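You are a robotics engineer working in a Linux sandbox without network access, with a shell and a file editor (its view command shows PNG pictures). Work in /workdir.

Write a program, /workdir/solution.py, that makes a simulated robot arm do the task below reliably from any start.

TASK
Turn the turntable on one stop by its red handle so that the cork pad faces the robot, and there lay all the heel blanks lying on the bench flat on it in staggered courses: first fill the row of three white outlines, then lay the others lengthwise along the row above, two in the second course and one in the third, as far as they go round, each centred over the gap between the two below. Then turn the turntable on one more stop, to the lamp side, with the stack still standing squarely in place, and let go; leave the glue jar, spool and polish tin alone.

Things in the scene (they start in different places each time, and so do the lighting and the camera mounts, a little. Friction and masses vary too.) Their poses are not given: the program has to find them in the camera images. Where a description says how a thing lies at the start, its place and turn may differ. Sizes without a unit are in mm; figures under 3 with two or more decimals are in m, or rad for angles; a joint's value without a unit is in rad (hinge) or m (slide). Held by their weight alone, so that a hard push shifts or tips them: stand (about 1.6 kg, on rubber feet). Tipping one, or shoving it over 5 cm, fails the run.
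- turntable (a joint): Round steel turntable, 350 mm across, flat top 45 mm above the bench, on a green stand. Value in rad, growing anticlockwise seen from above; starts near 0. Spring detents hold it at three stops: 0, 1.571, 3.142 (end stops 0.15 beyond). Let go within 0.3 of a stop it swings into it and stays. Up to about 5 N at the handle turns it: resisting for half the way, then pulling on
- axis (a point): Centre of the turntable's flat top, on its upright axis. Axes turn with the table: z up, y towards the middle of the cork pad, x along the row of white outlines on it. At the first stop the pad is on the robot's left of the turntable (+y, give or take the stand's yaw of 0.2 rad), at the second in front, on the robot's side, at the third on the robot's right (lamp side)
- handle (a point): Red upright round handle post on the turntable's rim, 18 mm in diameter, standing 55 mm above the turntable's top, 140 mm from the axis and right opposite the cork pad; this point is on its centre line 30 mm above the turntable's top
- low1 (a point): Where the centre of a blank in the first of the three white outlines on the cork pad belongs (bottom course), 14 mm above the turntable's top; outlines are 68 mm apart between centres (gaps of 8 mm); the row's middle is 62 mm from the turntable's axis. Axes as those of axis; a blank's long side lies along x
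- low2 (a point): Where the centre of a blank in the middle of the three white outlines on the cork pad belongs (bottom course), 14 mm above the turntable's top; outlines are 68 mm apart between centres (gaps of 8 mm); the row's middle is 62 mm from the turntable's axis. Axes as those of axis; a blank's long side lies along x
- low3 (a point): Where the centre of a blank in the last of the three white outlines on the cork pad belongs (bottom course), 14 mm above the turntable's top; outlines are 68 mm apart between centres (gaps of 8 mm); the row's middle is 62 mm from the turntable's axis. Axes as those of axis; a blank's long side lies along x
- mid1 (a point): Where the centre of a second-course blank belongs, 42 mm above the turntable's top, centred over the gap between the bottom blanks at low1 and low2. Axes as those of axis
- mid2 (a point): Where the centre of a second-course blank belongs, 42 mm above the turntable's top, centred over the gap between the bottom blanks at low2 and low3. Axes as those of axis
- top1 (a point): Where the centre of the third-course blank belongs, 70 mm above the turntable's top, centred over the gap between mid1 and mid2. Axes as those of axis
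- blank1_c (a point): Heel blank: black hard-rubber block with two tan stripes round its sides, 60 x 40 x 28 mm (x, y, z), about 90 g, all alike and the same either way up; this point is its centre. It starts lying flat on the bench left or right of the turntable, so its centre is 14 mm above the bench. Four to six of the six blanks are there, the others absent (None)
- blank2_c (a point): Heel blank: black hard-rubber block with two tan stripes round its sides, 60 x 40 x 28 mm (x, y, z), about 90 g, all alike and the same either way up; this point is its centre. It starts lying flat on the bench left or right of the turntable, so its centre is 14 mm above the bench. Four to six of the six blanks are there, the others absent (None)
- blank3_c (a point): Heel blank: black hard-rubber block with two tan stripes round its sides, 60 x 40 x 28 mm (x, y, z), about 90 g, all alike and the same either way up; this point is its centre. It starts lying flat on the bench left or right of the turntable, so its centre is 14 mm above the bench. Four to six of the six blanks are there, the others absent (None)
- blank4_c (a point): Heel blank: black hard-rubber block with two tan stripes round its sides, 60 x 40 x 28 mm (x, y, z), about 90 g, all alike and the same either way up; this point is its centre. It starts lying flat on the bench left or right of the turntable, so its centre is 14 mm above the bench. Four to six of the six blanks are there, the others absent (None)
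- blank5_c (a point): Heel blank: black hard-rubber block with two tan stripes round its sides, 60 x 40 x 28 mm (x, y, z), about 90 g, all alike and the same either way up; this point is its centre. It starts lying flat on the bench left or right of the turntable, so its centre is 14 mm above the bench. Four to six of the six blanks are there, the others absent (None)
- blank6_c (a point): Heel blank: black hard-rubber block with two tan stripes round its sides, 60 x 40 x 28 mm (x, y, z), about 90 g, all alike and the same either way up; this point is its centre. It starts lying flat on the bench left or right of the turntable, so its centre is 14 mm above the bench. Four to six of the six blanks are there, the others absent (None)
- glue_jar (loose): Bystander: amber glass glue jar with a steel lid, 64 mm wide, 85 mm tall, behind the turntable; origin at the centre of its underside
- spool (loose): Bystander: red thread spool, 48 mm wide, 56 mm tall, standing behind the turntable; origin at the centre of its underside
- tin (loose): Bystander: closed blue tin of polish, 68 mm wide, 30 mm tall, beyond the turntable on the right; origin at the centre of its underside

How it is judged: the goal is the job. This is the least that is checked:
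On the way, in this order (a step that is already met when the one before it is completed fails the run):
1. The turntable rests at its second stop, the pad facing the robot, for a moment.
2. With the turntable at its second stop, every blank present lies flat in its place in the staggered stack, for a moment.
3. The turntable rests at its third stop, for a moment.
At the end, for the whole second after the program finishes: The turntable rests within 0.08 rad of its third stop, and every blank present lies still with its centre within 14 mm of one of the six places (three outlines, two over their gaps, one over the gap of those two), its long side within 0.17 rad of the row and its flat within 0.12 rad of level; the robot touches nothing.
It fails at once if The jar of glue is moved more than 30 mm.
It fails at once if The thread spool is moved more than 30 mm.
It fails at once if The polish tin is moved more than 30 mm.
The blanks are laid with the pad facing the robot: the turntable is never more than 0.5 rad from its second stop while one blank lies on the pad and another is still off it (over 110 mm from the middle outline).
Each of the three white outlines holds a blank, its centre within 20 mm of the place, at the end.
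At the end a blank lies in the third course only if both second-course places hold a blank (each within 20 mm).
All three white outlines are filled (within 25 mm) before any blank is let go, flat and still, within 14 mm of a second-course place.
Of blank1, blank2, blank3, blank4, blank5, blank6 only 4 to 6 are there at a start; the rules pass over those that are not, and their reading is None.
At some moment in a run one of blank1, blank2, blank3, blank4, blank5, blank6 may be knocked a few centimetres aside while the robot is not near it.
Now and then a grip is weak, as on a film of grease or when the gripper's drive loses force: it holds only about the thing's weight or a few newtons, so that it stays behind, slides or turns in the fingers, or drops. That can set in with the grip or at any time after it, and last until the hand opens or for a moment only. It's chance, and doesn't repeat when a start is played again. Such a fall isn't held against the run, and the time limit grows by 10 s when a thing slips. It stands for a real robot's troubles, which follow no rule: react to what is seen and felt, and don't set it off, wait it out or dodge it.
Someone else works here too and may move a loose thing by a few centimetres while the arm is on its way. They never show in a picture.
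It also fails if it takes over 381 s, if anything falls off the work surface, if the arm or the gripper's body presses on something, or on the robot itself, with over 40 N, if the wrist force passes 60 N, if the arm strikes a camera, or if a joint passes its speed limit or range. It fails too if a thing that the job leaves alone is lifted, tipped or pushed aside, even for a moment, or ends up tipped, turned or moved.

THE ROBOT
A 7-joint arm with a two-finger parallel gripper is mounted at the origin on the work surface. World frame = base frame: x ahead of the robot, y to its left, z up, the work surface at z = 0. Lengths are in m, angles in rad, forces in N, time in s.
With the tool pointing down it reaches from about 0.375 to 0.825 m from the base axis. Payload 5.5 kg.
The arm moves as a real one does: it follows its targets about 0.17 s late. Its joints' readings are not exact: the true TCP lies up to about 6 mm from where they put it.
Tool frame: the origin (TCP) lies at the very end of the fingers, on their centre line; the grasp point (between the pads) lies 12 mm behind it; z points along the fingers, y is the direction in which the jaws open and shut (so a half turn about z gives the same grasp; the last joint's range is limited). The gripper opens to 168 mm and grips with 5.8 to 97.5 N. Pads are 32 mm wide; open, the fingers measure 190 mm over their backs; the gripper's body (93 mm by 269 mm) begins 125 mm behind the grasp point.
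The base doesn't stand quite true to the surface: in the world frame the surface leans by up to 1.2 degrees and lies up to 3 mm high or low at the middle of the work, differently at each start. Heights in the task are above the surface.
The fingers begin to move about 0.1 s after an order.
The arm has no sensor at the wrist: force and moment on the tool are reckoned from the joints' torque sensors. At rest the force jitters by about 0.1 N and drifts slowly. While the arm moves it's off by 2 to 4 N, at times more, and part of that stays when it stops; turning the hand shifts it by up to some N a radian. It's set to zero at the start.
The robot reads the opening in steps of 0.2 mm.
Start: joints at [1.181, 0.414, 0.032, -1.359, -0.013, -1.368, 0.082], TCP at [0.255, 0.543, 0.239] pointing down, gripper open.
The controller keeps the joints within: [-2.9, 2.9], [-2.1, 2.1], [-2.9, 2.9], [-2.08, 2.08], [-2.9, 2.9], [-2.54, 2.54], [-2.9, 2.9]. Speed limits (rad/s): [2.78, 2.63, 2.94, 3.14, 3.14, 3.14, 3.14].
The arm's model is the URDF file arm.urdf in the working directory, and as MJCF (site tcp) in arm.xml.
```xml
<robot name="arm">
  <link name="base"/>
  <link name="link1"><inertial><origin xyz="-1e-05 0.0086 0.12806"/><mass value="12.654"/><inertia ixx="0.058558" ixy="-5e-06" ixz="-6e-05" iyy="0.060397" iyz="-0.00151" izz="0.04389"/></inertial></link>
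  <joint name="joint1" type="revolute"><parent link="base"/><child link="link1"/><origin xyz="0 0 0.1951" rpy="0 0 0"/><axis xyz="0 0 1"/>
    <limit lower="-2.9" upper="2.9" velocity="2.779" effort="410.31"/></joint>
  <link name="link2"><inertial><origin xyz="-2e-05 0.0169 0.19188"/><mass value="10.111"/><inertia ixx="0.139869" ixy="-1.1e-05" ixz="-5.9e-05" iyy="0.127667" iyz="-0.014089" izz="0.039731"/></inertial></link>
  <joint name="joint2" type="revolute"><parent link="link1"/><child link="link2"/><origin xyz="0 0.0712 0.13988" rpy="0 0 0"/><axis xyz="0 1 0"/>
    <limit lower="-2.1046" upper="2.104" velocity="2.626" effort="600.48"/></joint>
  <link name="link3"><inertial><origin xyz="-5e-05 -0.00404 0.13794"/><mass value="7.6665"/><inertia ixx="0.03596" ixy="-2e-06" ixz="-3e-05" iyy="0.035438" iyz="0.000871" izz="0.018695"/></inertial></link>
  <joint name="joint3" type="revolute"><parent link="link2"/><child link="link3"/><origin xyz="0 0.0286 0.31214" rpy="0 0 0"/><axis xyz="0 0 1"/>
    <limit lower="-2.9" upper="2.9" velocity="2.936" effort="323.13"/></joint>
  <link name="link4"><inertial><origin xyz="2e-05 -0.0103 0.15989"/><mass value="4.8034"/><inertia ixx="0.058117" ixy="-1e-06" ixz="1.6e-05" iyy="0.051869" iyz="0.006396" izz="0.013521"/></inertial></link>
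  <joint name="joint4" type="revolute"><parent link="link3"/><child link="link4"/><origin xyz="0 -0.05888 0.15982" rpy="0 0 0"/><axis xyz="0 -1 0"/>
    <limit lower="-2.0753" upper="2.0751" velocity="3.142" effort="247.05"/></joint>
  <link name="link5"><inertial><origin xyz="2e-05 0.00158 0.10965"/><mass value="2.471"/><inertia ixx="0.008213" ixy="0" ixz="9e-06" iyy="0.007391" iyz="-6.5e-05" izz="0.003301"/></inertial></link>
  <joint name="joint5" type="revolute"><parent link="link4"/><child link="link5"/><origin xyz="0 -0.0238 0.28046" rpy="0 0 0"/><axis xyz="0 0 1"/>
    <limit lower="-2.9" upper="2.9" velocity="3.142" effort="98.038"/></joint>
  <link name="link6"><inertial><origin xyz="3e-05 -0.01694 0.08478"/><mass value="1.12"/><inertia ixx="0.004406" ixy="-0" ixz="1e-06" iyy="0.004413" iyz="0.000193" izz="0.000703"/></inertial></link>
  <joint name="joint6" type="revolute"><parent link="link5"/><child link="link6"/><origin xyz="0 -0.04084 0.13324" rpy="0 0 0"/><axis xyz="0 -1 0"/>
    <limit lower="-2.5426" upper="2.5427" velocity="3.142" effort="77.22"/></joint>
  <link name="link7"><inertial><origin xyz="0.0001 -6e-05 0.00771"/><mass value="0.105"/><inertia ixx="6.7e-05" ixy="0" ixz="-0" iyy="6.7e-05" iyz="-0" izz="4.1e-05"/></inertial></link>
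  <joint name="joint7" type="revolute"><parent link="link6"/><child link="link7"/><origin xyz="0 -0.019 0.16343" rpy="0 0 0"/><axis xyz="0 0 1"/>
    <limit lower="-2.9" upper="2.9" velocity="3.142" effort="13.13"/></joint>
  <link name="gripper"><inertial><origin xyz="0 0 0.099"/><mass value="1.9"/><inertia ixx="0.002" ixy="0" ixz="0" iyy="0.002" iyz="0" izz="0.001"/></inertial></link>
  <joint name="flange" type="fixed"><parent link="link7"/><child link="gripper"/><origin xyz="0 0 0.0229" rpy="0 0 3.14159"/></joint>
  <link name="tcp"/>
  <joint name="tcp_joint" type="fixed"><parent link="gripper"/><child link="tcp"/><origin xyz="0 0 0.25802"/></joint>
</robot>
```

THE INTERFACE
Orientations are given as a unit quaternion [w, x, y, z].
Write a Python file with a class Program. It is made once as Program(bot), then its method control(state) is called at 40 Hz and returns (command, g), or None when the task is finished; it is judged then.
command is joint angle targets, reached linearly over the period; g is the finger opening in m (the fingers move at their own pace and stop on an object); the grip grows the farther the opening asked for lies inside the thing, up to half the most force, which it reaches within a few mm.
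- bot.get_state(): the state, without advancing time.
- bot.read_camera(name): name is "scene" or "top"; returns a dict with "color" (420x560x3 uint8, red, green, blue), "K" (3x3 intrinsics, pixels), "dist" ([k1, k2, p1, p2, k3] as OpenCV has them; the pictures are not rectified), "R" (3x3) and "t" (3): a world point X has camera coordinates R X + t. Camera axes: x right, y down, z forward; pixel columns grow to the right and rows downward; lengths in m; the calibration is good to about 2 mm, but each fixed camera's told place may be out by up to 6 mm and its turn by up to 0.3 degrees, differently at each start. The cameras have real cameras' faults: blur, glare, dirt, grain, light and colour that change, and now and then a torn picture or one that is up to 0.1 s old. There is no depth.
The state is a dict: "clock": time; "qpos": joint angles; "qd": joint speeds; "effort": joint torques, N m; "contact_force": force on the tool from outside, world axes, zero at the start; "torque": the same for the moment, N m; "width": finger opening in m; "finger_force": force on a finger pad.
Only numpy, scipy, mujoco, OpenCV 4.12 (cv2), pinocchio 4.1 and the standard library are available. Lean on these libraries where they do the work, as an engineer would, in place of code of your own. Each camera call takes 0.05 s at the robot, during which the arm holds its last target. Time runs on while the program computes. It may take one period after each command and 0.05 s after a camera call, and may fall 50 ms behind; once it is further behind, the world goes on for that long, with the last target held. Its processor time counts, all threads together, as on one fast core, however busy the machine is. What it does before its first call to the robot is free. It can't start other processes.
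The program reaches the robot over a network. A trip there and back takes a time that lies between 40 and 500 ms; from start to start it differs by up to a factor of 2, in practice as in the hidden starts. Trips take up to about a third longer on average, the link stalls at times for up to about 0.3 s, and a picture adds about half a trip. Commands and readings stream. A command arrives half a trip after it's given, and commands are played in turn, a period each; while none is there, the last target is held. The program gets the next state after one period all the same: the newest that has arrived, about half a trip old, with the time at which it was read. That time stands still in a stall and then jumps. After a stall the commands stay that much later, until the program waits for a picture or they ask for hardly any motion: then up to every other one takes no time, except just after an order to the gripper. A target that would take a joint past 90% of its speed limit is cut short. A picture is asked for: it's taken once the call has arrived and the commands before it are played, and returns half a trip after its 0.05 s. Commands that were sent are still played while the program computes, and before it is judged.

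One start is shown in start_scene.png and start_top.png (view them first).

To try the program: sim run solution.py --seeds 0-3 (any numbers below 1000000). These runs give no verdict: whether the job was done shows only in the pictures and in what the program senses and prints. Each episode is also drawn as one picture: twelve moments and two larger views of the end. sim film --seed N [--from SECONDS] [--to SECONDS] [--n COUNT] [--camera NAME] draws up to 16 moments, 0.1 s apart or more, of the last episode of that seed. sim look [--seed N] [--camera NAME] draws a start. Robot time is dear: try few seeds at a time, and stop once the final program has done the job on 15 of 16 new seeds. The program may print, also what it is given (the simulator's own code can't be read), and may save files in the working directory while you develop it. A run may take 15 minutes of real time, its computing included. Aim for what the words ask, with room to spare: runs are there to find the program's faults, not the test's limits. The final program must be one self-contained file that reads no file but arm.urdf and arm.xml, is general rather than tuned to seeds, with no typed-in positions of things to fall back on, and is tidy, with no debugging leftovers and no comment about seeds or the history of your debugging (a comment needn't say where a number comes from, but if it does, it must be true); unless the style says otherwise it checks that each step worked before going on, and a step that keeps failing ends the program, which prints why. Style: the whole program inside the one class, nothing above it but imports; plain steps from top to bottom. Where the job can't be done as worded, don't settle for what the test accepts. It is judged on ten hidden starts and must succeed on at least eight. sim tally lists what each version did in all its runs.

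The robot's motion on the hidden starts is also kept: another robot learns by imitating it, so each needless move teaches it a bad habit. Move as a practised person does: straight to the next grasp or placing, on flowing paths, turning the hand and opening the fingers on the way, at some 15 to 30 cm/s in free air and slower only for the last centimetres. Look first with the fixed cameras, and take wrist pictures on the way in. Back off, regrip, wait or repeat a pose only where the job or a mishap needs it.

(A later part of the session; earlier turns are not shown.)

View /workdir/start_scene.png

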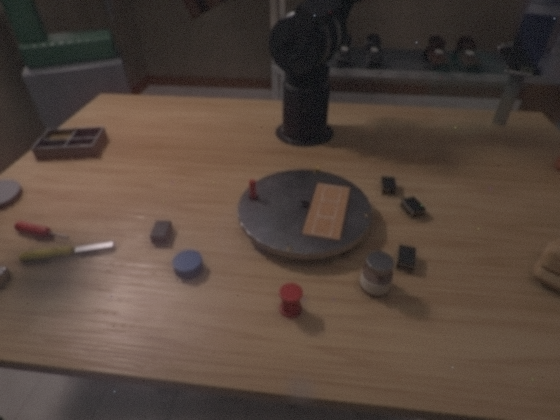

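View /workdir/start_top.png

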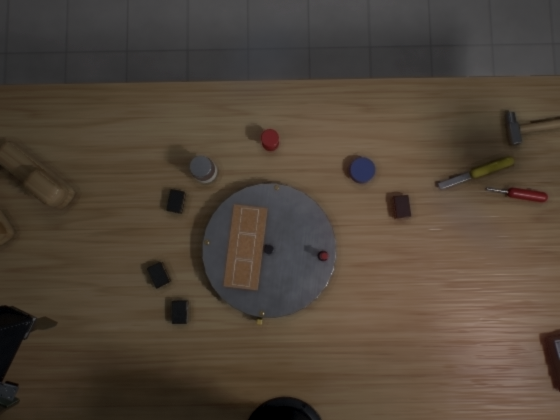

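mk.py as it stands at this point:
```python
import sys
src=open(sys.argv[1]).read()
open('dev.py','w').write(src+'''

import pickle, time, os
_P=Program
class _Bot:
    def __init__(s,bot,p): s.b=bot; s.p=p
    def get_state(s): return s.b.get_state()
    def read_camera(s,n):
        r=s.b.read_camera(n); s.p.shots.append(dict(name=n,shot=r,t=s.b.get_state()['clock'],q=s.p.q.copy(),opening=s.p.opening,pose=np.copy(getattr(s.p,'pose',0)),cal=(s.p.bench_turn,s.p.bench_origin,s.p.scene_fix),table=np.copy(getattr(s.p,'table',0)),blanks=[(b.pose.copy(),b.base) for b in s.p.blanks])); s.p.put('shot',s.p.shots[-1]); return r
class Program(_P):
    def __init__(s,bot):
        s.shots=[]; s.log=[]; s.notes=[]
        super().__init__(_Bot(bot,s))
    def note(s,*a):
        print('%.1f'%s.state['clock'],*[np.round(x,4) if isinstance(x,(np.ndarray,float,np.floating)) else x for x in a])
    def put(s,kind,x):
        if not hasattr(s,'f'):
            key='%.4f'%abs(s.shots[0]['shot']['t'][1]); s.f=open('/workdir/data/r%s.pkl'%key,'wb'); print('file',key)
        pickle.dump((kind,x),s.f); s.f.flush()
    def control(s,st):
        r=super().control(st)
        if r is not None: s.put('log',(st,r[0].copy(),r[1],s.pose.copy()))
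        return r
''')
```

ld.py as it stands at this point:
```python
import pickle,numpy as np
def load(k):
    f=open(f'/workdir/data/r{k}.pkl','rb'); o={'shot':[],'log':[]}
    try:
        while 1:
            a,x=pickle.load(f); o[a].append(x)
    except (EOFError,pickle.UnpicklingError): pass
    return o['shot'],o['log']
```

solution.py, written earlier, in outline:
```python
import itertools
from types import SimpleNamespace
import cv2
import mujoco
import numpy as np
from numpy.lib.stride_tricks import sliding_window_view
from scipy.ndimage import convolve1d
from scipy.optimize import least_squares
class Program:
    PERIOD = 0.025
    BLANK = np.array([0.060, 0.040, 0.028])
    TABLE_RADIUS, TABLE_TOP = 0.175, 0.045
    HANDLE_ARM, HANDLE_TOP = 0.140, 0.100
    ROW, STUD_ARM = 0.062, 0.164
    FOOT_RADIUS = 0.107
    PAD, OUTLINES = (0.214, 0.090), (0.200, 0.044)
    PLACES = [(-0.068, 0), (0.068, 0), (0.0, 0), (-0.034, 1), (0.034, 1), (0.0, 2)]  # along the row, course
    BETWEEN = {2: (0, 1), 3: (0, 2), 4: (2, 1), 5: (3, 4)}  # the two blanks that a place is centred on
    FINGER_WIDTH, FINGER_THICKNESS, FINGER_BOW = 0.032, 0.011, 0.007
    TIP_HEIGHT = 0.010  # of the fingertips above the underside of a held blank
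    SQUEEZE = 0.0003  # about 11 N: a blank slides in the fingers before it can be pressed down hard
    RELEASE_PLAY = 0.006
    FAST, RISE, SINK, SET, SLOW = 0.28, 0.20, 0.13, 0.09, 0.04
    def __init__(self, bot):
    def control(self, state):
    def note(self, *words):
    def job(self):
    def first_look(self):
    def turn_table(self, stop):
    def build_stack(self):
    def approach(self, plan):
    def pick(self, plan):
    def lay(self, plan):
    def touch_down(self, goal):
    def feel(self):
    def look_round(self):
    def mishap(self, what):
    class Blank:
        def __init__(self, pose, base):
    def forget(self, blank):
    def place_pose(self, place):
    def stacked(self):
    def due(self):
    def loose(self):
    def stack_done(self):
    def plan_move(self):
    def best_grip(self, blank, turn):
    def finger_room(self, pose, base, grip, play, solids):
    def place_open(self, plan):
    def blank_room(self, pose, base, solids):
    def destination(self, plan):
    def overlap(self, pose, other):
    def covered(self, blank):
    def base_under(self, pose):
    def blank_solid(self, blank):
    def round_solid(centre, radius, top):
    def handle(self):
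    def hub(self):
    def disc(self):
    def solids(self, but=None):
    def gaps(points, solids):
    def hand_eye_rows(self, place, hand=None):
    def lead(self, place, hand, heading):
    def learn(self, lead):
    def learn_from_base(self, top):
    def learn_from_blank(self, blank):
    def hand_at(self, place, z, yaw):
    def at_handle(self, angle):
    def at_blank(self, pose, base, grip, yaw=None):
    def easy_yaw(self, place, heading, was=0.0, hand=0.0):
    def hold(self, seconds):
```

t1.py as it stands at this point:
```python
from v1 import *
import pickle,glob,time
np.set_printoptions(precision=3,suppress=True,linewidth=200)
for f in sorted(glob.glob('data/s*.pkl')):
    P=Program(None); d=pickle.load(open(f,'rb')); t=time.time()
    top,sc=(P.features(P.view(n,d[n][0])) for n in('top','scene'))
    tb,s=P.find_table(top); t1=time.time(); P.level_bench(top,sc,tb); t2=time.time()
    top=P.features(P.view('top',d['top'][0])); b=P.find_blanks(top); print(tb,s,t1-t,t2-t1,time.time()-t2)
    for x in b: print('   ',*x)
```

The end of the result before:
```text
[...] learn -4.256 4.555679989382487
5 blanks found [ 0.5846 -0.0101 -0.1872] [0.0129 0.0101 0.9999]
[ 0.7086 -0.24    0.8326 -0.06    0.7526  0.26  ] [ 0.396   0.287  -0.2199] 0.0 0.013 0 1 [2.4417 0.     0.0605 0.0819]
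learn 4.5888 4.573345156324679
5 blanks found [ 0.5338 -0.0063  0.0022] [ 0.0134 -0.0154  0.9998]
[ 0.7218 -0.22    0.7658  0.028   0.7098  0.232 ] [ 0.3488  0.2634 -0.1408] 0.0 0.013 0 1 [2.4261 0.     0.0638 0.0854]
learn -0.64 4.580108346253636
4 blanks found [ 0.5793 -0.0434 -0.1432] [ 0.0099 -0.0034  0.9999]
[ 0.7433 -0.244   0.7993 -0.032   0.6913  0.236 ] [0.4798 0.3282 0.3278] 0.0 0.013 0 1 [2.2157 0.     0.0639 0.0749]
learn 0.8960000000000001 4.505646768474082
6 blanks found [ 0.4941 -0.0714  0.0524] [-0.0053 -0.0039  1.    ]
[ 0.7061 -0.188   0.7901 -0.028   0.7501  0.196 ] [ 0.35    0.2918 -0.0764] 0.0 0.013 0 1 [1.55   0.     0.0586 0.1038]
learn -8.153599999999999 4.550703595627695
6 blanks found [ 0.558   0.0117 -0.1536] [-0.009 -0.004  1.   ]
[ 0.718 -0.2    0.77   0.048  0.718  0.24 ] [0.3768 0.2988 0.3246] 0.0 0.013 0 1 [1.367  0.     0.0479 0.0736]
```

```bash
cd /workdir && python mk.py solution.py && sim run dev.py --seeds 3,7,8,24 > o.txt; cut -c1-170 o.txt | grep -v -E ' (table|gap|sight|cand|touch) ' | grep -v '^ *0.0 found'
```

```text
seed 3: ran (64.49 s, 1.64 s of it while the program computed)
  peaks (forces smoothed over 0.04 s; joint_speed as a share of its limit): {'wrist_N': 24.17, 'joint_speed': 0.57}; upsets: ['blank1 was moved 25 mm at 1.8 s', 'blank6 k
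  printed:
    file 0.5659
    0.0 learn 3.1936 4.5595
    0.0 5 blanks found [0.5488 0.0288 0.0237] [0.02   0.0055 0.9998]
    5.2 learn -1.0602 4.953
    5.2 doubt [0.34   0.254  0.2705] 0.0 [0.3319 0.2622 0.3961]
    5.2 gone [0.34   0.254  0.2705] 0.0 [0.3319 0.2597 0.3681]
    5.2 found [0.327  0.2752 0.2757] 0.0
    8.4 learn 6.015 3.3484
    8.8 plan [ 0.5638  0.2748 -0.3969] 1 0.0 0 0.013 0.013
    14.2 plan [ 0.5142 -0.2595  0.0217] 0 0.0 0 0.01 0.01
    17.7 face 0.045 2.8568 2.8703 [ 0.6  3.  20. ]
    17.7 laid [array([-0.2,  4.9])] 0.016
    17.7 learn -0.0567 1.4763
    17.7 learn 4.0436 1.3113
    20.2 plan [0.3271 0.2745 0.2821] 2 0.0 0 0.013 0.013
    23.7 face 0.045 2.8245 2.8219 [0.6 0.9 0. ]
    23.7 face 0.045 2.817 2.8193 [ -1.5   1.5 -30. ]
    23.7 laid [array([-1.5,  0.7])] -0.03
    23.7 learn -0.6863 1.1898
    23.7 learn -1.5121 1.375
    26.7 plan [ 0.4168 -0.3294 -0.1008] 3 0.0 0 0.013 0.013
    30.2 face 0.045 2.87 2.863 [  0.    2.4 -20. ]
    30.2 face 0.045 2.7356 2.7419 [  0.    3.9 -20. ]
    30.2 face 0.045 2.7912 2.7853 [-0.9 -1.5 20. ]
    33.1 plan [ 0.552  -0.3428 -0.4736] 4 0.0 0 0.013 0.013
    36.5 face 0.045 2.7721 2.7386 [ 0.9 -0.3  0. ]
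    36.5 face 0.073 -9.0 1.4813 [  0.3 -31.2 -70. ]
    42.6 face 0.073 2.5814 2.5857 [-0.9 -1.5  0. ]
    45.0 face 0.073 2.3671 2.3714 [ 0.   3.6 30. ]
    45.0 face 0.073 -0.3609 0.2941 [ 12.    2.4 -20. ]
    45.0 face 0.073 2.3794 2.4095 [ 0.6  3.6 10. ]
    45.0 face 0.073 -0.2751 0.3925 [16.2  2.4 10. ]
    45.0 the stack has been disturbed
    45.0 face 0.045 0.2779 2.9963 [ -11.1  -17.4 -140. ]
    45.0 face 0.073 2.3277 2.3425 [0.6 3.6 0. ]
    45.0 found [ 0.4669 -0.0514  2.9107] 0.073
    45.0 face 0.073 2.2971 2.3237 [-0.6  3.6 20. ]
    45.0 cover 129.324 0.045 [-0.8  3.8 24. ]
    45.0 cover 103.2923 0.045 [2.  1.2 0. ]
    45.0 cover 100.5717 0.073 [ 0.8  2.2 24. ]
    47.1 face 0.073 2.2758 2.2789 [ -0.9   1.5 -20. ]
    47.1 the stack is out of place after the turn, turning back
    49.0 learn -0.0429 1.142
    49.0 face 0.073 2.3457 2.3425 [  0.    1.5 -20. ]
    51.5 learn -0.9033 1.3281
    51.5 face 0.073 2.5595 2.568 [ -3.   -0.6 -30. ]
    51.5 cover 176.5231 0.045 [-2.2  1.2 18. ]
    52.0 plan [0.4687 0.1115 1.3347] 4 0.0 0 0.013 0.013
    54.7 face 0.073 2.5948 2.5924 [ -3.    1.5 -20. ]
    54.7 cover 102.3993 0.073 [ -2.8   0.  -24. ]
    59.3 face 0.073 2.477 2.5016 [ -0.6  -2.4 -20. ]
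    61.6 face 0.073 2.4152 2.4183 [-0.9  3.9 20. ]
    61.6 face 0.073 2.5153 2.5159 [ 0.   2.1 80. ]
    61.6 cover 232.4813 0.045 [  5.    1.2 -48. ]
    61.6 cover 144.7446 0.073 [0.  2.2 0. ]
    62.9 face 0.073 2.4778 2.4691 [-0.9  2.1 20. ]
    62.9 face 0.073 2.5151 2.5174 [-0.6  2.4 30. ]
    62.9 done, 5 blanks stacked and turned to the lamp side
seed 7: ran (76.81 s, 1.48 s of it while the program computed)
  peaks (forces smoothed over 0.04 s; joint_speed as a share of its limit): {'wrist_N': 24.28, 'joint_speed': 0.64}; upsets: ['blank3 knocked at 33.7 s']
  printed:
    file 0.5845
    0.0 learn 0.96 4.5093
    0.0 6 blanks found [ 0.5442  0.0239 -0.1247] [0.0093 0.0111 0.9999]
    5.2 learn -3.4037 4.8952
    7.7 learn 4.948 3.2891
    8.1 plan [0.5004 0.2237 0.1805] 1 1.5708 0 0.013 0.013
    13.8 plan [ 0.3885  0.2501 -0.2311] 0 0.0 0 0.013 0.013
    16.8 face 0.045 2.8915 2.9009 [-1.5  4.5 50. ]
    16.8 cover 170.6678 0.045 [-2.   2.2 24. ]
    16.8 laid [array([-1.1,  2.6])] -0.0132
    16.8 learn -1.7263 1.376
    16.8 learn 2.0559 1.5629
    19.6 plan [ 0.4952 -0.2379  0.0904] 2 0.0 0 0.013 0.013
    22.9 face 0.045 2.3396 2.3452 [-0.6  0.6 20. ]
    22.9 face 0.045 2.5217 2.5273 [-1.5 -1.5 30. ]
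    22.9 cover 107.9525 0.045 [-2.  -1.2  0. ]
    22.9 laid [array([-0.6, -1.6])] 0.02
    22.9 learn 0.5348 1.3388
    22.9 learn 0.7038 1.6343
    25.9 plan [ 0.6315  0.2366 -0.1939] 4 0.0 0.008 0.01 0.01
    29.3 face 0.045 2.6747 2.6777 [ 0.  3. 50.]
    29.3 face 0.045 2.8419 2.8406 [-0.9  0.6 10. ]
    29.3 face 0.045 3.099 3.1044 [-1.5 -0.9  0. ]
    29.3 cover 105.6081 0.045 [-2.   0.8  0. ]
    29.3 cover 102.5107 0.045 [-1.2  2.2  0. ]
    32.1 plan [ 0.8014  0.0233 -1.6971] 3 0.0 0 0.013 0.0122
    34.4 a blank has been moved by 7 mm
    34.4 plan [ 0.8017  0.0306 -1.6971] 3 0.0 0 0.013 0.013
    38.0 the fingers did not close on a blank
    40.1 face 0.045 2.8977 2.8935 [  0.6  -2.1 -20. ]
    40.1 face 0.073 2.6353 2.6425 [ -3.9  -1.5 120. ]
    41.3 face 0.045 2.9513 2.9544 [  0.6  -2.1 -20. ]
    41.3 face 0.073 2.7308 2.7259 [ -3.9  -1.5 100. ]
    41.3 face 0.045 2.9074 2.9046 [  0.6  -2.1 -10. ]
    41.3 face 0.073 2.6712 2.6749 [ -3.9  -1.5 100. ]
    41.3 found [ 0.745  -0.2432 -0.6646] 0.0
    41.3 face 0.045 2.9622 2.9636 [  0.9  -2.1 -20. ]
    41.3 face 0.073 2.7189 2.7271 [ -3.9  -1.5 100. ]
    41.3 cover 335.6302 0.045 [-5.  0. 60.]
    41.3 cover 225.808 0.073 [ -4.2   0.  114. ]
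    41.3 cover 108.4316 0.045 [-0.8 -5.8  0. ]
    41.3 doubt [ 0.745  -0.2432 -0.6646] 0.0 [ 0.7458 -0.2429 -0.5022]
    41.3 face 0.045 2.9618 2.9673 [  0.6  -2.1 -20. ]
    41.3 face 0.073 2.7175 2.7385 [ 0.  -1.5  0. ]
    41.3 gone [ 0.745  -0.2432 -0.6646] 0.0 [ 0.7458 -0.2429 -0.5022]
    41.3 found [0.3743 0.0789 0.7791] 0.0
    41.3 face 0.045 2.9443 2.9397 [  0.6  -2.1 -20. ]
    41.3 face 0.073 2.7142 2.7294 [ 0.  -1.5  0. ]
    41.3 plan [ 0.5504 -0.3518  0.277 ] 3 0.0 0 0.013 0.013
    47.5 cover 221.984 0.045 [-3. -5. 96.]
    47.5 cover 218.7272 0.045 [-3. -5. 96.]
    47.5 the stack has been disturbed
    48.7 plan [ 0.4822  0.0665 -1.5636] None 0.0 0 0.013 0.013
    52.3 face 0.045 -9.0 -2.7063 [ -0.6 -22.5 -50. ]
    55.0 face 0.045 2.4859 2.4884 [  0.   -2.1 -30. ]
    55.0 face 0.045 2.9913 2.9993 [  0.6  -2.1 -30. ]
    55.0 face 0.045 3.0192 3.03 [  0.9   4.5 -50. ]
    55.0 plan [0.4806 0.0962 1.6073] 1 0.0 0 0.013 0.013
    58.2 face 0.045 2.8932 2.9142 [  0.6  -2.4 -20. ]
    60.2 face 0.045 2.8984 2.9106 [  0.6  -2.1 -20. ]
    62.0 found [ 0.4186  0.2375 -1.5501] 0.0
    62.0 plan [ 0.4186  0.2375 -1.5501] 4 0.0 0 0.013 0.013
    65.7 face 0.045 2.9526 2.9582 [  0.6  -2.4 -20. ]
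    65.7 face 0.045 3.0957 3.0919 [0.9 3.9 0. ]
    65.7 face 0.045 2.7206 2.7242 [ -1.5   5.4 -20. ]
    65.7 cover 110.8234 0.045 [ -2.    1.2 -24. ]
    68.1 plan [ 0.5502 -0.3513  0.277 ] 3 0.0 0 0.013 0.013
    Stopped: no blank leaves room for the fingers
seed 8: ran (56.35 s, 1.3 s of it while the program computed)
  peaks (forces smoothed over 0.04 s; joint_speed as a share of its limit): {'wrist_N': 18.22, 'joint_speed': 0.56}; upsets: ['blank4 knocked at 17.2 s', 'blank1 was move
  printed:
    file 0.5815
    0.0 learn 2.656 4.5554
    0.0 5 blanks found [0.5892 0.0354 0.1233] [-0.0059 -0.0024  1.    ]
    5.5 learn 1.2785 4.934
    8.3 learn 6.954 3.5109
    8.7 plan [0.4871 0.2487 0.0864] 1 0.0 0 0.013 0.012
    14.7 plan [ 0.6124  0.3098 -0.062 ] 0 0.0 0 0.013 0.013
    17.9 face 0.045 -4.3185 -4.0601 [ 21.6   0.9 -70. ]
    17.9 face 0.045 -4.8516 -4.8303 [-0.6 -3.   0. ]
    17.9 the stack has been disturbed
    17.9 found [0.5231 0.159  1.6897] 0.045
    21.9 plan [0.5247 0.1598 1.6773] 1 0.0 0 0.013 0.013
    24.7 face 0.045 -0.1336 -0.1154 [-1.5  2.1 20. ]
    24.7 laid [array([-0.1, -0.8])] 0.0096
    24.7 learn 0.4156 1.424
    24.7 learn 0.5427 1.4262
    26.7 face 0.045 0.7501 0.7991 [-0.6  2.1  0. ]
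    26.7 cover 192.5349 0.045 [  0.8   2.2 -84. ]
    26.7 plan [ 0.382   0.3468 -0.1242] 2 0.0 0 0.013 0.013
    30.2 face 0.045 2.4404 2.4291 [-0.6 -0.9 80. ]
    30.2 face 0.045 2.4961 2.5384 [-0.6 -4.5  0. ]
    30.2 cover 196.5547 0.045 [-0.8 -3.  36. ]
    33.4 plan [ 0.5343 -0.314  -0.2294] 3 0.0 0 0.013 0.013
    35.7 a blank has been moved by 16 mm
    35.7 plan [ 0.5437 -0.3009 -0.2294] 3 0.0 0 0.013 0.013
    38.1 face 0.045 2.475 2.4925 [-2.1 -1.2 90. ]
    38.1 face 0.045 1.5643 1.594 [  0.   -5.1 -30. ]
    38.1 face 0.045 2.3865 2.4182 [ -2.4   0.6 -20. ]
    38.1 cover 222.4604 0.045 [-2.  -1.2 -6. ]
    38.1 cover 228.7081 0.045 [ -0.8  -4.2 -12. ]
    38.1 cover 160.2343 0.045 [-3.  -0.8 66. ]
    41.0 plan [ 0.3111 -0.2872 -0.4161] 4 0.0 0 0.013 0.013
    44.7 face 0.045 2.5936 2.589 [  0.9   2.7 -30. ]
    44.7 face 0.073 1.6117 1.6335 [-1.5  1.8 20. ]
    50.9 face 0.073 -0.8288 -0.8124 [-2.1  4.8 20. ]
    53.3 face 0.073 -2.9636 -0.7959 [-28.8  -0.9 -10. ]
    53.3 face 0.073 1.5271 1.4975 [ 8.7  3.6 20. ]
    53.3 cover 246.2378 0.045 [1.2 3.8 0. ]
    53.3 cover 155.8321 0.045 [-2.8  3.8 24. ]
    53.3 cover 154.9203 0.045 [ -5.8   3.  -24. ]
    54.6 face 0.073 -0.8836 0.0684 [26.7  6.6  0. ]
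    54.6 face 0.073 -2.7341 -2.3473 [ 10.5   4.5 -20. ]
    54.6 done, 5 blanks stacked and turned to the lamp side
seed 24: ran (49.37 s, 1.02 s of it while the program computed)
  peaks (forces smoothed over 0.04 s; joint_speed as a share of its limit): {'wrist_N': 18.01, 'joint_speed': 0.66}; upsets: ['blank1 was moved 35 mm at 4.1 s', 'blank2 k
  printed:
    file 0.5827
    0.0 learn -7.8464 4.5412
    0.0 5 blanks found [ 0.4999 -0.0427  0.0131] [0.0092 0.0125 0.9999]
    5.6 learn 3.6059 4.9557
    8.1 learn 3.3976 3.2066
    8.1 doubt [ 0.443  -0.3202  0.034 ] 0.0 [ 0.4349 -0.3162 -0.106 ]
    8.1 gone [ 0.443  -0.3202  0.034 ] 0.0 [ 0.4349 -0.3162 -0.106 ]
    8.1 found [ 0.4122 -0.3354  0.0128] 0.0
    9.2 plan [ 0.6265 -0.2829 -0.2966] 0 0.0 0 0.013 0.013
    14.7 plan [ 0.4122 -0.3352  0.0064] 1 0.0 0 0.013 0.013
    17.9 face 0.045 2.4153 2.4202 [-1.5 -3.6  0. ]
    17.9 cover 225.562 0.045 [ -2.  -3. -24.]
    17.9 laid [array([-0.5, -3.7])] 0.0048
    17.9 learn 1.9137 1.4294
    17.9 learn -0.6529 1.4504
    20.9 plan [0.4687 0.3121 0.315 ] 2 0.0 0 0.013 0.013
    24.3 face 0.045 2.3713 2.367 [ 0.  -0.9  0. ]
    24.3 face 0.045 2.1647 2.1897 [-1.5  2.4 30. ]
    24.3 laid [array([-1. ,  1.8])] 0.042
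    24.3 learn -0.5493 1.2748
    24.3 learn -0.0052 1.4894
    27.6 plan [0.3751 0.3135 0.1698] 4 0.0 0 0.013 0.013
    31.2 face 0.045 0.7446 0.7462 [ 0.  -0.9  0. ]
    31.2 face 0.045 1.4329 1.4683 [ -0.6   0.9 -20. ]
    31.2 face 0.045 1.4772 1.488 [ 0.   0.6 20. ]
    34.1 plan [ 0.6065  0.3574 -0.3281] 3 0.0 0 0.013 0.013
    37.8 face 0.045 1.194 1.2986 [-0.6 -6.9  0. ]
    37.8 face 0.073 2.1889 2.1967 [ 0.9  0.6 50. ]
    37.8 cover 305.5781 0.045 [ 4.2 -5.  84. ]
    37.8 cover 172.8482 0.045 [  0.   -5.8 -24. ]
    46.4 face 0.073 2.379 2.3815 [  0.    3.9 -20. ]
    46.4 face 0.073 1.7836 1.7835 [ 0.6  5.1 50. ]
    46.4 cover 285.5548 0.045 [ -4.2   4.2 -48. ]
    46.4 cover 242.2912 0.073 [ -3.2   5.  -24. ]
    46.4 cover 228.9748 0.073 [1.2 5.  0. ]
    46.4 cover 146.2196 0.045 [ 0.8  3.  24. ]
    47.7 face 0.073 2.2917 2.2981 [ 3.  -0.9  0. ]
    47.7 face 0.073 1.8869 1.8772 [-0.3  0.  30. ]
    47.7 done, 5 blanks stacked and turned to the lamp side
seed 3 drawn, picture: /workdir/pics/film_40_3.png
seed 7 drawn, picture: /workdir/pics/film_40_7.png
seed 8 drawn, picture: /workdir/pics/film_40_8.png
seed 24 drawn, picture: /workdir/pics/film_40_24.png
4 run
```

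```bash
cd /workdir && grep -E 'upsets' o.txt | cut -c90-; sed -n '/seed 7: /,/seed 8: /p' o.txt | grep -E 'cand|found|sight' | cut -c1-170; python - <<'E'
from ld import *; import cv2
sh,_=load('0.5845'); print([(i,s['name'][0],round(s['t'],1)) for i,s in enumerate(sh)])
T=[s for s in sh if s['name']=='top']; pick=[min(T,key=lambda s:abs(s['t']-t)) for t in (0,29.5,40.3,42,55,66)]
ims=[cv2.resize((s['shot']['color'][60:380,80:480,::-1]*(120/s['shot']['color'].mean())).clip(0,255).astype('uint8'),None,fx=1.6,fy=1.6,interpolation=cv2.INTER_CUBIC) for s in pick]
cv2.imwrite('a.png',np.vstack([np.hstack(ims[:3]),np.hstack(ims[3:])]))
E
```

View /workdir/a.png

```text
4.17, 'joint_speed': 0.57}; upsets: ['blank1 was moved 25 mm at 1.8 s', 'blank6 knocked at 41.9 s']
4.28, 'joint_speed': 0.64}; upsets: ['blank3 knocked at 33.7 s']
8.22, 'joint_speed': 0.56}; upsets: ['blank4 knocked at 17.2 s', 'blank1 was moved 16 mm at 35.1 s']
8.01, 'joint_speed': 0.66}; upsets: ['blank1 was moved 35 mm at 4.1 s', 'blank2 knocked at 32.8 s']
    0.0 cand [ 0.3884  0.2506 -0.2231] [1.1259 1.2966 1.4326 1.2779] 0.3847 0.6617 0.0851
    0.0 found [ 0.3884  0.2506 -0.2231] 0.0
    0.0 cand [ 0.4952 -0.2379  0.0888] [0.7876 1.2091 1.3421 1.1168] 0.3659 0.5557 0.129
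    0.0 found [ 0.4952 -0.2379  0.0888] 0.0
    0.0 cand [0.501  0.2248 0.1629] [1.1617 1.1786 0.9209] 0.4199 0.4525 0.2448
    0.0 found [0.501  0.2248 0.1629] 0.0
    0.0 cand [ 0.5504 -0.3518  0.2754] [0.605  1.126  1.1837 1.0802] 0.3169 0.5856 0.1223
    0.0 found [ 0.5504 -0.3518  0.2754] 0.0
    0.0 cand [ 0.6316  0.2367 -0.1971] [1.0092 0.6118 1.2799 0.8985] 0.3581 0.3241 0.1163
    0.0 found [ 0.6316  0.2367 -0.1971] 0.0
    0.0 cand [ 0.6618 -0.4377 -1.5667] [0.3404 0.3127 0.0538 0.3522] 0.1589 0.0664 0.2592
    0.0 cand [ 0.8003  0.0283 -1.5919] [0.2668 0.3112 0.3005] -0.0366 0.3532 0.059
    0.0 found [ 0.8003  0.0283 -1.5919] 0.0
    0.0 6 blanks found [ 0.5442  0.0239 -0.1247] [0.0093 0.0111 0.9999]
    9.9 sight True [1.4215 0.7427 0.    ] 0.9408 0.9408
    15.5 sight True [-0.2228  0.4098  0.    ] 0.9576 0.9576
    21.6 sight True [0.6427 0.4137 0.    ] 0.9735 0.9735
    28.0 sight True [-0.9186  0.6745  0.    ] 0.8783 0.8783
    34.4 sight True [0.7995 6.3961 0.    ] 0.9716 0.9532
    34.4 sight True [0.2626 7.3272 0.    ] 0.9719 0.9501
    35.4 sight True [-0.1252  0.0992  0.    ] 0.97 0.97
    40.1 cand [0.8017 0.025  1.452 ] [0.2598 0.2678 0.2664] -0.0413 0.3369 0.0548
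    40.1 cand [ 0.6746 -0.4868 -1.4792] [0.2375 0.2347 0.4616 0.0114] 0.1069 0.0626 0.2103
    40.1 cand [ 0.654  -0.4383 -0.903 ] [0.2517 0.234  0.0143 0.2263] 0.0988 0.0697 0.2206
    41.3 cand [0.8018 0.025  1.452 ] [0.2865 0.2939 0.284 ] -0.0334 0.3463 0.0406
    41.3 cand [ 0.6744 -0.4874 -1.4668] [0.2749 0.2725 0.4829 0.0063] 0.1293 0.0624 0.2173
    41.3 cand [ 0.6566 -0.4408 -0.9125] [0.3034 0.2964 0.0505 0.2885] 0.1477 0.0553 0.2466
    41.3 cand [0.3756 0.0773 0.7376] [0.2354 0.6307] -0.0167 0.4663 0.1062
    41.3 cand [ 0.543  -0.3214  0.2522] [0.3729 0.3523 0.247 ] -0.1355 0.5635 0.0868
    41.3 cand [ 0.6618 -0.4372  1.5717] [0.3385 0.3669 0.3813 0.0598] 0.1699 0.0706 0.2629
    41.3 cand [ 0.6743 -0.4878 -1.4509] [ 0.3216  0.3226  0.5014 -0.0072] 0.1579 0.0528 0.1951
    41.3 cand [ 0.745  -0.2432 -0.6646] [0.3272 0.3583] -0.099 0.5202 0.1261
    41.3 found [ 0.745  -0.2432 -0.6646] 0.0
    41.3 cand [0.3743 0.0789 0.7791] [0.2732 0.6208] -0.0084 0.4669 0.1261
    41.3 found [0.3743 0.0789 0.7791] 0.0
    46.0 sight True [ 0.3448 -0.0323  0.    ] 0.9714 0.9714
    62.0 cand [ 0.4186  0.2375 -1.5501] [1.4723 1.5665 1.0954 1.4023] 0.4115 0.6889 0.1699
    62.0 found [ 0.4186  0.2375 -1.5501] 0.0
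    64.4 sight True [-0.4712 -0.9325  0.    ] 0.9043 0.9043
    70.6 sight True [ 0.6073 -0.1825  0.    ] 0.976 0.976
[(0, 't', 0.2), (1, 's', 0.4), (2, 't', 0.9), (3, 't', 5.4), (4, 't', 7.9), (5, 's', 10.2), (6, 't', 11.7), (7, 't', 14.1), (8, 's', 15.8), (9, 't', 17.1), (10, 't', 19.9), (11, 's', 21.8), (12, 't', 23.1), (13, 't', 26.1), (14, 's', 28.2), (15, 't', 29.6), (16, 't', 32.4), (17, 's', 34.6), (18, 's', 34.9), (19, 's', 35.6), (20, 't', 37.0), (21, 't', 40.3), (22, 't', 41.6), (23, 't', 42.0), (24, 't', 42.3), (25, 't', 42.6), (26, 't', 43.0), (27, 's', 43.3), (28, 's', 46.5), (29, 't', 47.8), (30, 't', 48.0), (31, 't', 48.2), (32, 's', 48.5), (33, 's', 51.2), (34, 't', 52.6), (35, 's', 52.8), (36, 't', 55.2), (37, 's', 55.5), (38, 's', 57.1), (39, 't', 58.5), (40, 't', 60.4), (41, 't', 62.3), (42, 't', 62.5), (43, 's', 62.8), (44, 's', 64.6), (45, 't', 66.0), (46, 't', 68.3), (47, 's', 70.8), (48, 't', 72.1), (49, 't', 75.5)]
```

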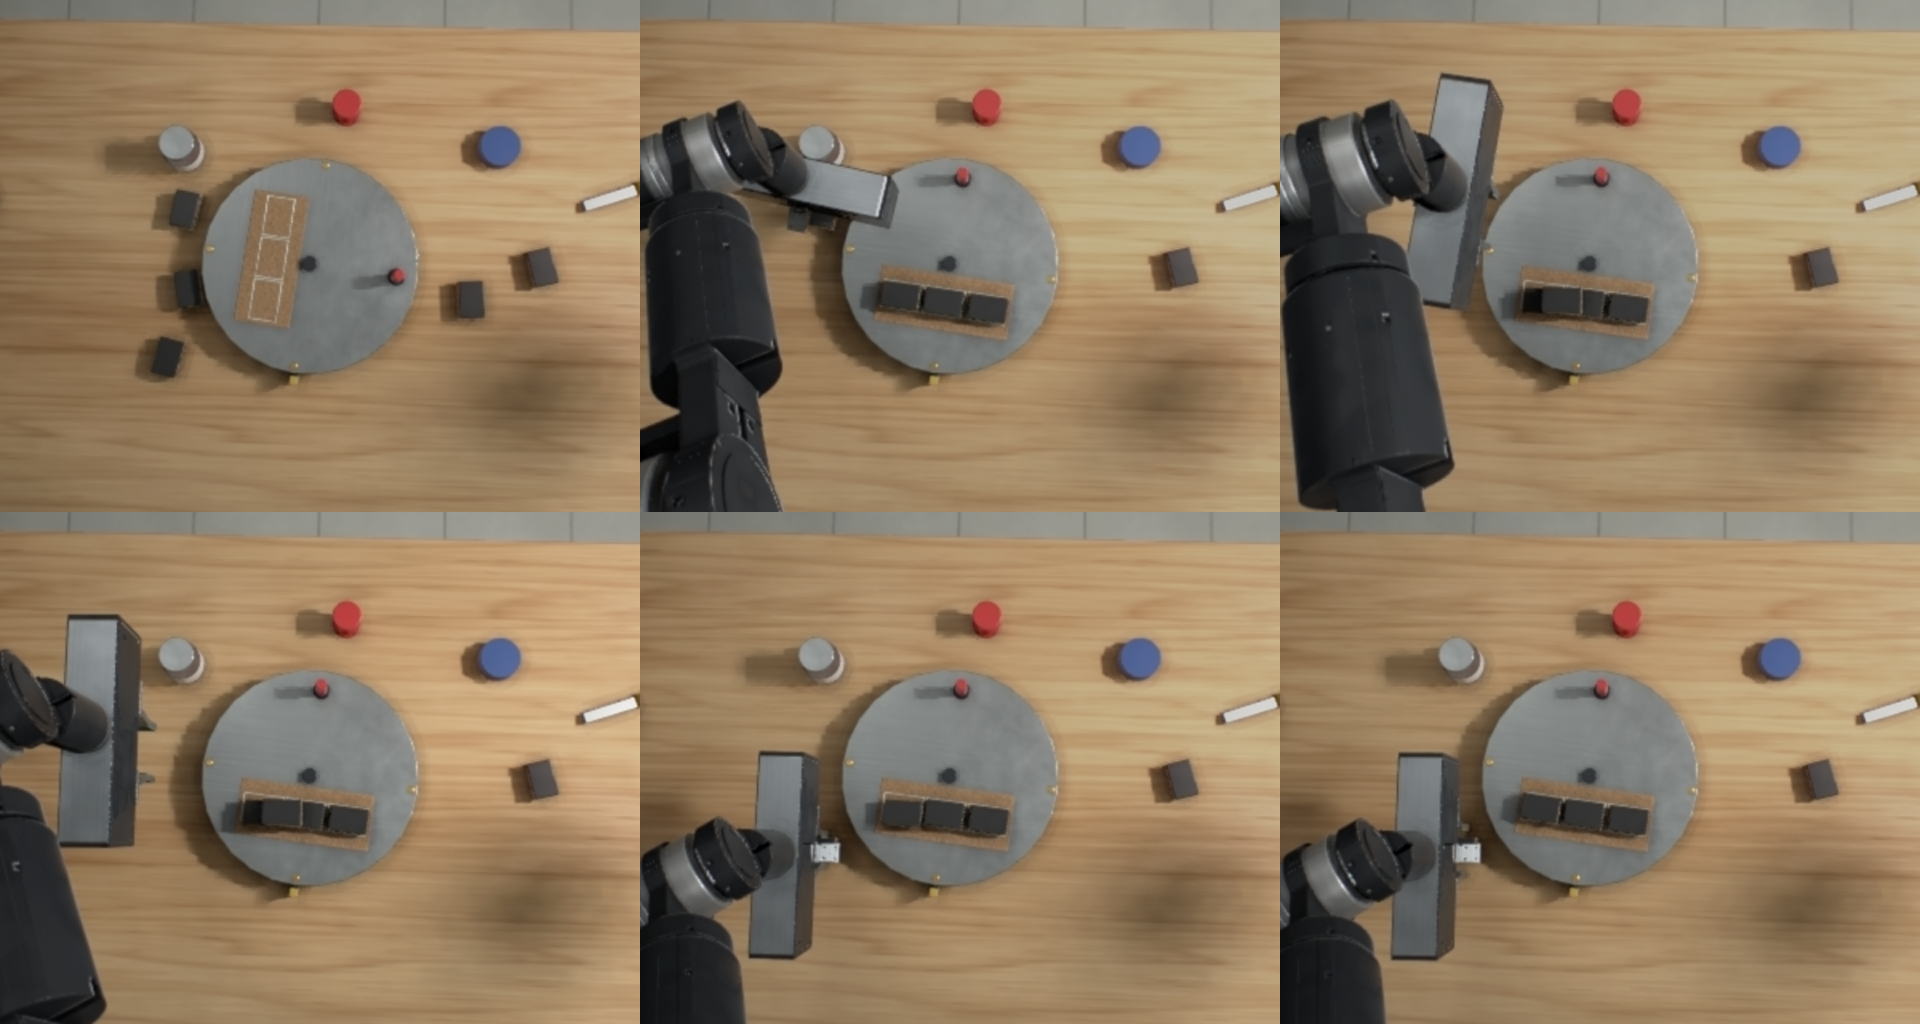

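```bash
cd /workdir && cat > fin.py <<'E'
from ld import *; from solution import *; import sys
P=Program(None); ims=[]
for key in sys.argv[1:]:
    key,_,t=key.partition('@'); sh,_=load(key); T=[s for s in sh if s['name']=='top']; s=min(T,key=lambda s:abs(s['t']-float(t or 999)))
    P.bench_turn,P.bench_origin,P.scene_fix=sh[-1]['cal']; P.q=s['q']; P.opening=.04; v=P.view('top',s['shot']); P.table=s['table']; P.blanks=[P.Blank(*b) for b in s['blanks']]; P.pose=s['pose']
    P.note=lambda *a:0; P.track_table(v,False)
    c=P.place_pose(2)[0]; N,M=480,280; g=P.carry(c,P.grid(np.linspace(-.07,.07,M),np.linspace(-.12,.12,N),.085)[...,[1,0,2]].reshape(-1,3)*[1,-1,1]).reshape(M,N,3)
    col=s['shot']['color'][...,::-1].astype('f'); im=cv2.remap(col,P.project(v,g),None,cv2.INTER_CUBIC); im=(255*(im.clip(0)/np.percentile(im,97))**.7).clip(0,255).astype('uint8')
    for k in range(len(s['blanks'])):
        p,b=P.place_pose(k); q=P.carry(p,[[x,y,b+.028] for x in(-.03,.03) for y in (-.02,.02)]); q=v.eye+(q-v.eye)*((.085-v.eye[2])/(q[:,2:]-v.eye[2]))
        l=P.carry([0,0,-c[2]],q-[c[0],c[1],0])
        for x,y,_ in l: cv2.drawMarker(im,(int((x+.12)/.24*N),int((.07-y)/.14*M)),[(0,255,0),(0,255,255),(255,0,255)][P.PLACES[k][1]],0,7)
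    cv2.putText(im,'%s n=%d t=%.0f a=%.3f'%(key,len(s['blanks']),s['t'],P.table[2]-sh[2]['table'][2]),(4,16),0,.5,(255,255,255)); ims.append(im)
while len(ims)%4: ims.append(im*0)
cv2.imwrite('a.png',np.vstack([np.hstack(ims[i:i+4]) for i in range(0,len(ims),4)]))
E
python fin.py 0.5659 0.5845 0.5815 0.5827 0.5815@25 0.5815@51 0.5827@31 0.5827@38
cat > t13.py <<'E'
from solution import *
import pickle,glob,time
from multiprocessing import Pool
np.set_printoptions(precision=2,suppress=True,linewidth=200)
class B:
    def __init__(s,d): s.d=d; s.n={'top':0,'scene':0}
    def read_camera(s,n): s.n[n]+=1; return s.d[n][(s.n[n]-1)%4]
def f(f):
    P=Program(B(pickle.load(open(f,'rb')))); P.state=dict(clock=0,qpos=[1.181, 0.414, 0.032, -1.359, -0.013, -1.368, 0.082],width=.168); R=[]
    def note(*a):
        if a[0]=='cand': R.append([0,*(a[1]-P.table)[:2],len(a[2]),a[2].min(),np.median(a[2]),*a[3:]])
        if a[0]=='found': R[-1][0]=1
    P.note=note; P.first_look(); return np.array(R)
R=Pool(4).map(f,sorted(glob.glob('data/s*.pkl'))); print([int(r[:,0].sum()) for r in R])
A=np.vstack([np.c_[np.full(len(r),i),r] for i,r in enumerate(R)]); T=A[A[:,1]==1]; F=A[A[:,1]==0]
print('dx',T[:,2].min(),T[:,2].max(),'|dy|',abs(T[:,3]).min(),abs(T[:,3]).max())
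print(T[np.argsort(T[:,7])[:14]]); print(F[np.argsort(-F[:,5])[:14]])
E
python t13.py
```

View /workdir/a.png

```text
[5, 5, 5, 4, 4, 6, 7, 6, 5, 5, 6, 5, 5, 5, 6, 4, 5, 4, 6, 5, 5, 4, 6, 6]
dx -0.2781248000000004 0.2561152000000001 |dy| 0.004443200000000095 0.41529120000000025
[[ 6.    1.    0.22  0.08  3.    0.29  0.32 -0.04  0.37  0.08]
 [ 7.    1.    0.26  0.    3.    0.27  0.3  -0.04  0.35  0.06]
 [10.    1.    0.22 -0.03  3.    0.29  0.34  0.06  0.24  0.07]
 [ 0.    1.   -0.13 -0.36  4.    0.41  0.72  0.08  0.68  0.17]
 [10.    1.   -0.11 -0.32  4.    0.19  0.3   0.1   0.1   0.07]
 [ 0.    1.    0.   -0.37  4.    0.39  0.67  0.11  0.49  0.19]
 [ 5.    1.    0.12 -0.34  4.    0.55  0.75  0.15  0.55  0.13]
 [ 5.    1.   -0.1  -0.4   4.    0.56  0.79  0.15  0.59  0.17]
 [ 3.    1.    0.08 -0.22  4.    0.48  0.77  0.17  0.54  0.07]
 [ 0.    1.   -0.21  0.23  4.    0.7   1.01  0.17  0.78  0.12]
 [10.    1.   -0.2  -0.24  4.    0.38  0.6   0.17  0.34  0.07]
 [ 2.    1.   -0.14 -0.35  4.    0.75  0.94  0.18  0.71  0.06]
 [21.    1.   -0.06 -0.28  4.    0.36  0.5   0.19  0.35  0.09]
 [ 8.    1.   -0.05 -0.35  4.    0.99  1.06  0.2   0.77  0.08]]
[[ 4.    0.    0.35  0.06  3.    0.27  0.28 -0.01  0.32  0.03]
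 [ 4.    0.    0.35  0.06  3.    0.27  0.27 -0.01  0.31  0.03]
 [11.    0.    0.22  0.05  3.    0.26  0.27 -0.01  0.29  0.06]
 [ 3.    0.    0.28  0.1   3.    0.25  0.26 -0.02  0.3   0.06]
 [ 4.    0.    0.16 -0.42  4.    0.21  0.59  0.17  0.28  0.45]
 [ 4.    0.    0.16 -0.42  4.    0.21  0.57  0.17  0.26  0.44]
 [13.    0.    0.16 -0.45  4.    0.2   0.38  0.23  0.09  0.23]
 [10.    0.    0.22 -0.03  3.    0.2   0.23  0.01  0.23  0.05]
 [10.    0.    0.1  -0.45  4.    0.2   0.27  0.16  0.09  0.2 ]
 [15.    0.    0.24  0.25  3.    0.17  0.19  0.    0.2   0.06]
 [16.    0.    0.13 -0.48  4.    0.16  0.56  0.19  0.23  0.35]
 [13.    0.    0.16 -0.45  4.    0.16  0.39  0.22  0.07  0.32]
 [ 4.    0.    0.17 -0.47  4.    0.15  0.67  0.2   0.25  0.38]
 [ 2.    0.    0.07 -0.45  4.    0.15  0.73  0.26  0.29  0.41]]
```

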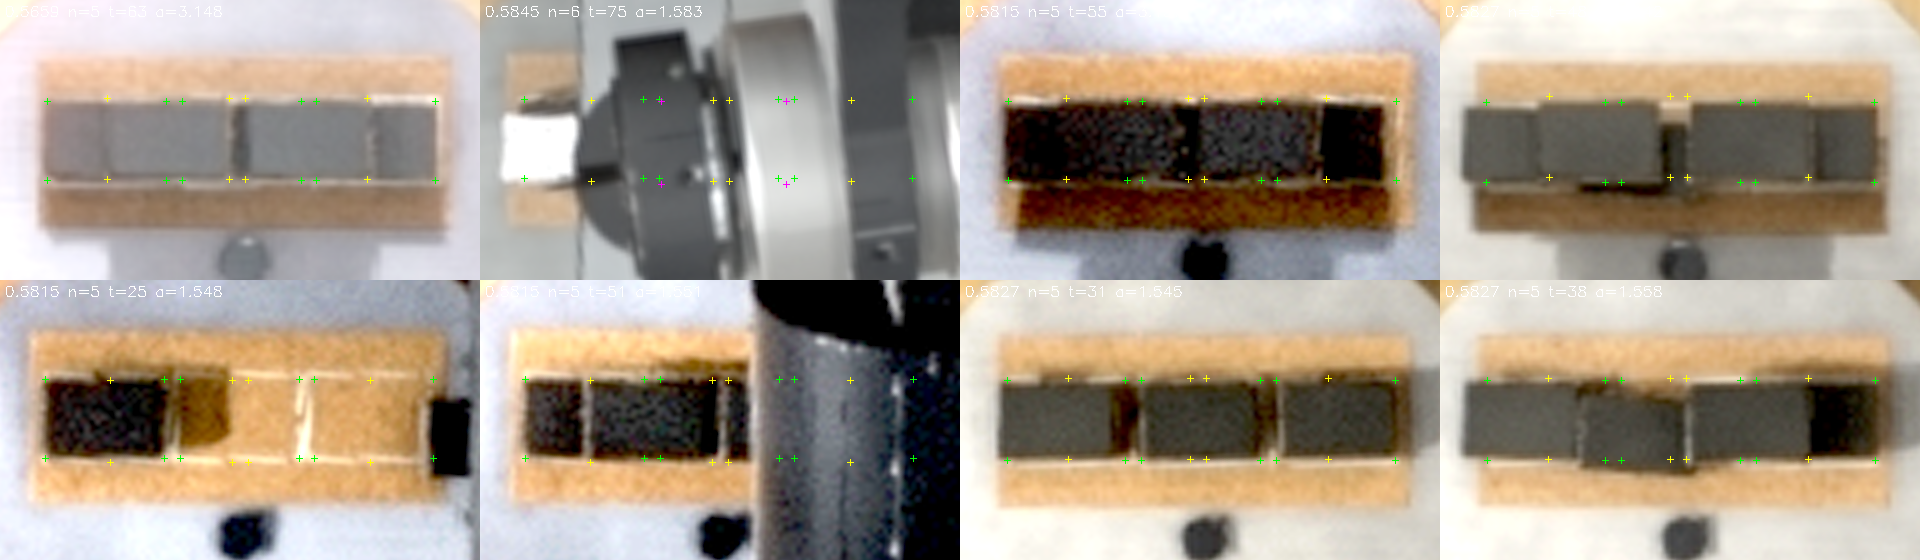

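```bash
cd /workdir && cat > kn.py <<'E'
import mujoco,numpy as np,collections
rng=np.random.default_rng(0)
PL=[(-.068,0),(.068,0),(0,0),(-.034,1),(.034,1),(0,2)]
def mk(n,mu):
    b=''.join(f'<body pos="{x} .062 {.059+.028*c}"><freejoint/><geom type="box" size=".03 .02 .014" mass=".09"/></body>' for x,c in PL[:n])
    return mujoco.MjModel.from_xml_string(f'<mujoco><option timestep=".001" cone="elliptic" impratio="5"/><default><geom friction="{mu}" solref=".006 1"/></default><worldbody><geom type="plane" size="1 1 1"/><geom type="cylinder" size=".175 .004" pos="0 0 .041"/><geom type="cylinder" size=".012 .003" pos="0 0 .048"/>{b}</worldbody></mujoco>')
def kind(d,k):
    z=abs(d.xmat[k+1].reshape(3,3)[2]); 
    return 'flat' if z[2]>.995 else 'side' if z[1]>.98 else 'end' if z[0]>.98 else 'tilt<.3' if z[2]>.955 else 'lean'
for n,k in ((4,3),(5,3),(6,5),(6,3),(5,2),(5,0)):
    C=collections.Counter()
    for i in range(120):
        mu=rng.uniform(.6,1); m=mk(n,mu); d=mujoco.MjData(m); mujoco.mj_step(m,d,50); a=rng.uniform(0,6.28); v=np.sqrt(2*mu*9.81*rng.uniform(.025,.055))
        d.qvel[6*k:6*k+2]=v*np.cos(a),v*np.sin(a); mujoco.mj_step(m,d,900)
        ks=[kind(d,j) for j in range(n)]; bad=[x for x in ks if x!='flat']; z=d.xpos[k+1,2]
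        off=max(np.hypot(d.xpos[j+1,0]-PL[j][0],d.xpos[j+1,1]-.062) for j in range(n))
        C[bad[0] if bad else 'ok' if off<.01 else 'flat@%d'%round((z-.059)/.028)]+=1
    print(n,k,dict(C))
C=collections.Counter()
for i in range(200):
    m=mk(1,rng.uniform(.6,1)); d=mujoco.MjData(m); d.qpos[:3]=.4,0,rng.uniform(.03,.13); d.qvel[:6]=rng.uniform(0,.28),rng.uniform(0,.1),0,*rng.normal(0,2,3); mujoco.mj_step(m,d,900); C[kind(d,0)]+=1
print(C)
E
python kn.py
```

```text
4 3 {'side': 54, 'flat@0': 16, 'lean': 8, 'flat@1': 39, 'flat@-2': 3}
5 3 {'side': 64, 'flat@1': 34, 'flat@0': 15, 'flat@-2': 1, 'lean': 6}
6 5 {'tilt<.3': 5, 'flat@-2': 23, 'side': 17, 'flat@0': 37, 'flat@2': 35, 'lean': 3}
6 3 {'flat@1': 110, 'side': 4, 'ok': 6}
5 2 {'ok': 79, 'flat@0': 41}
5 0 {'flat@0': 105, 'ok': 15}
Counter({'flat': 200})
```

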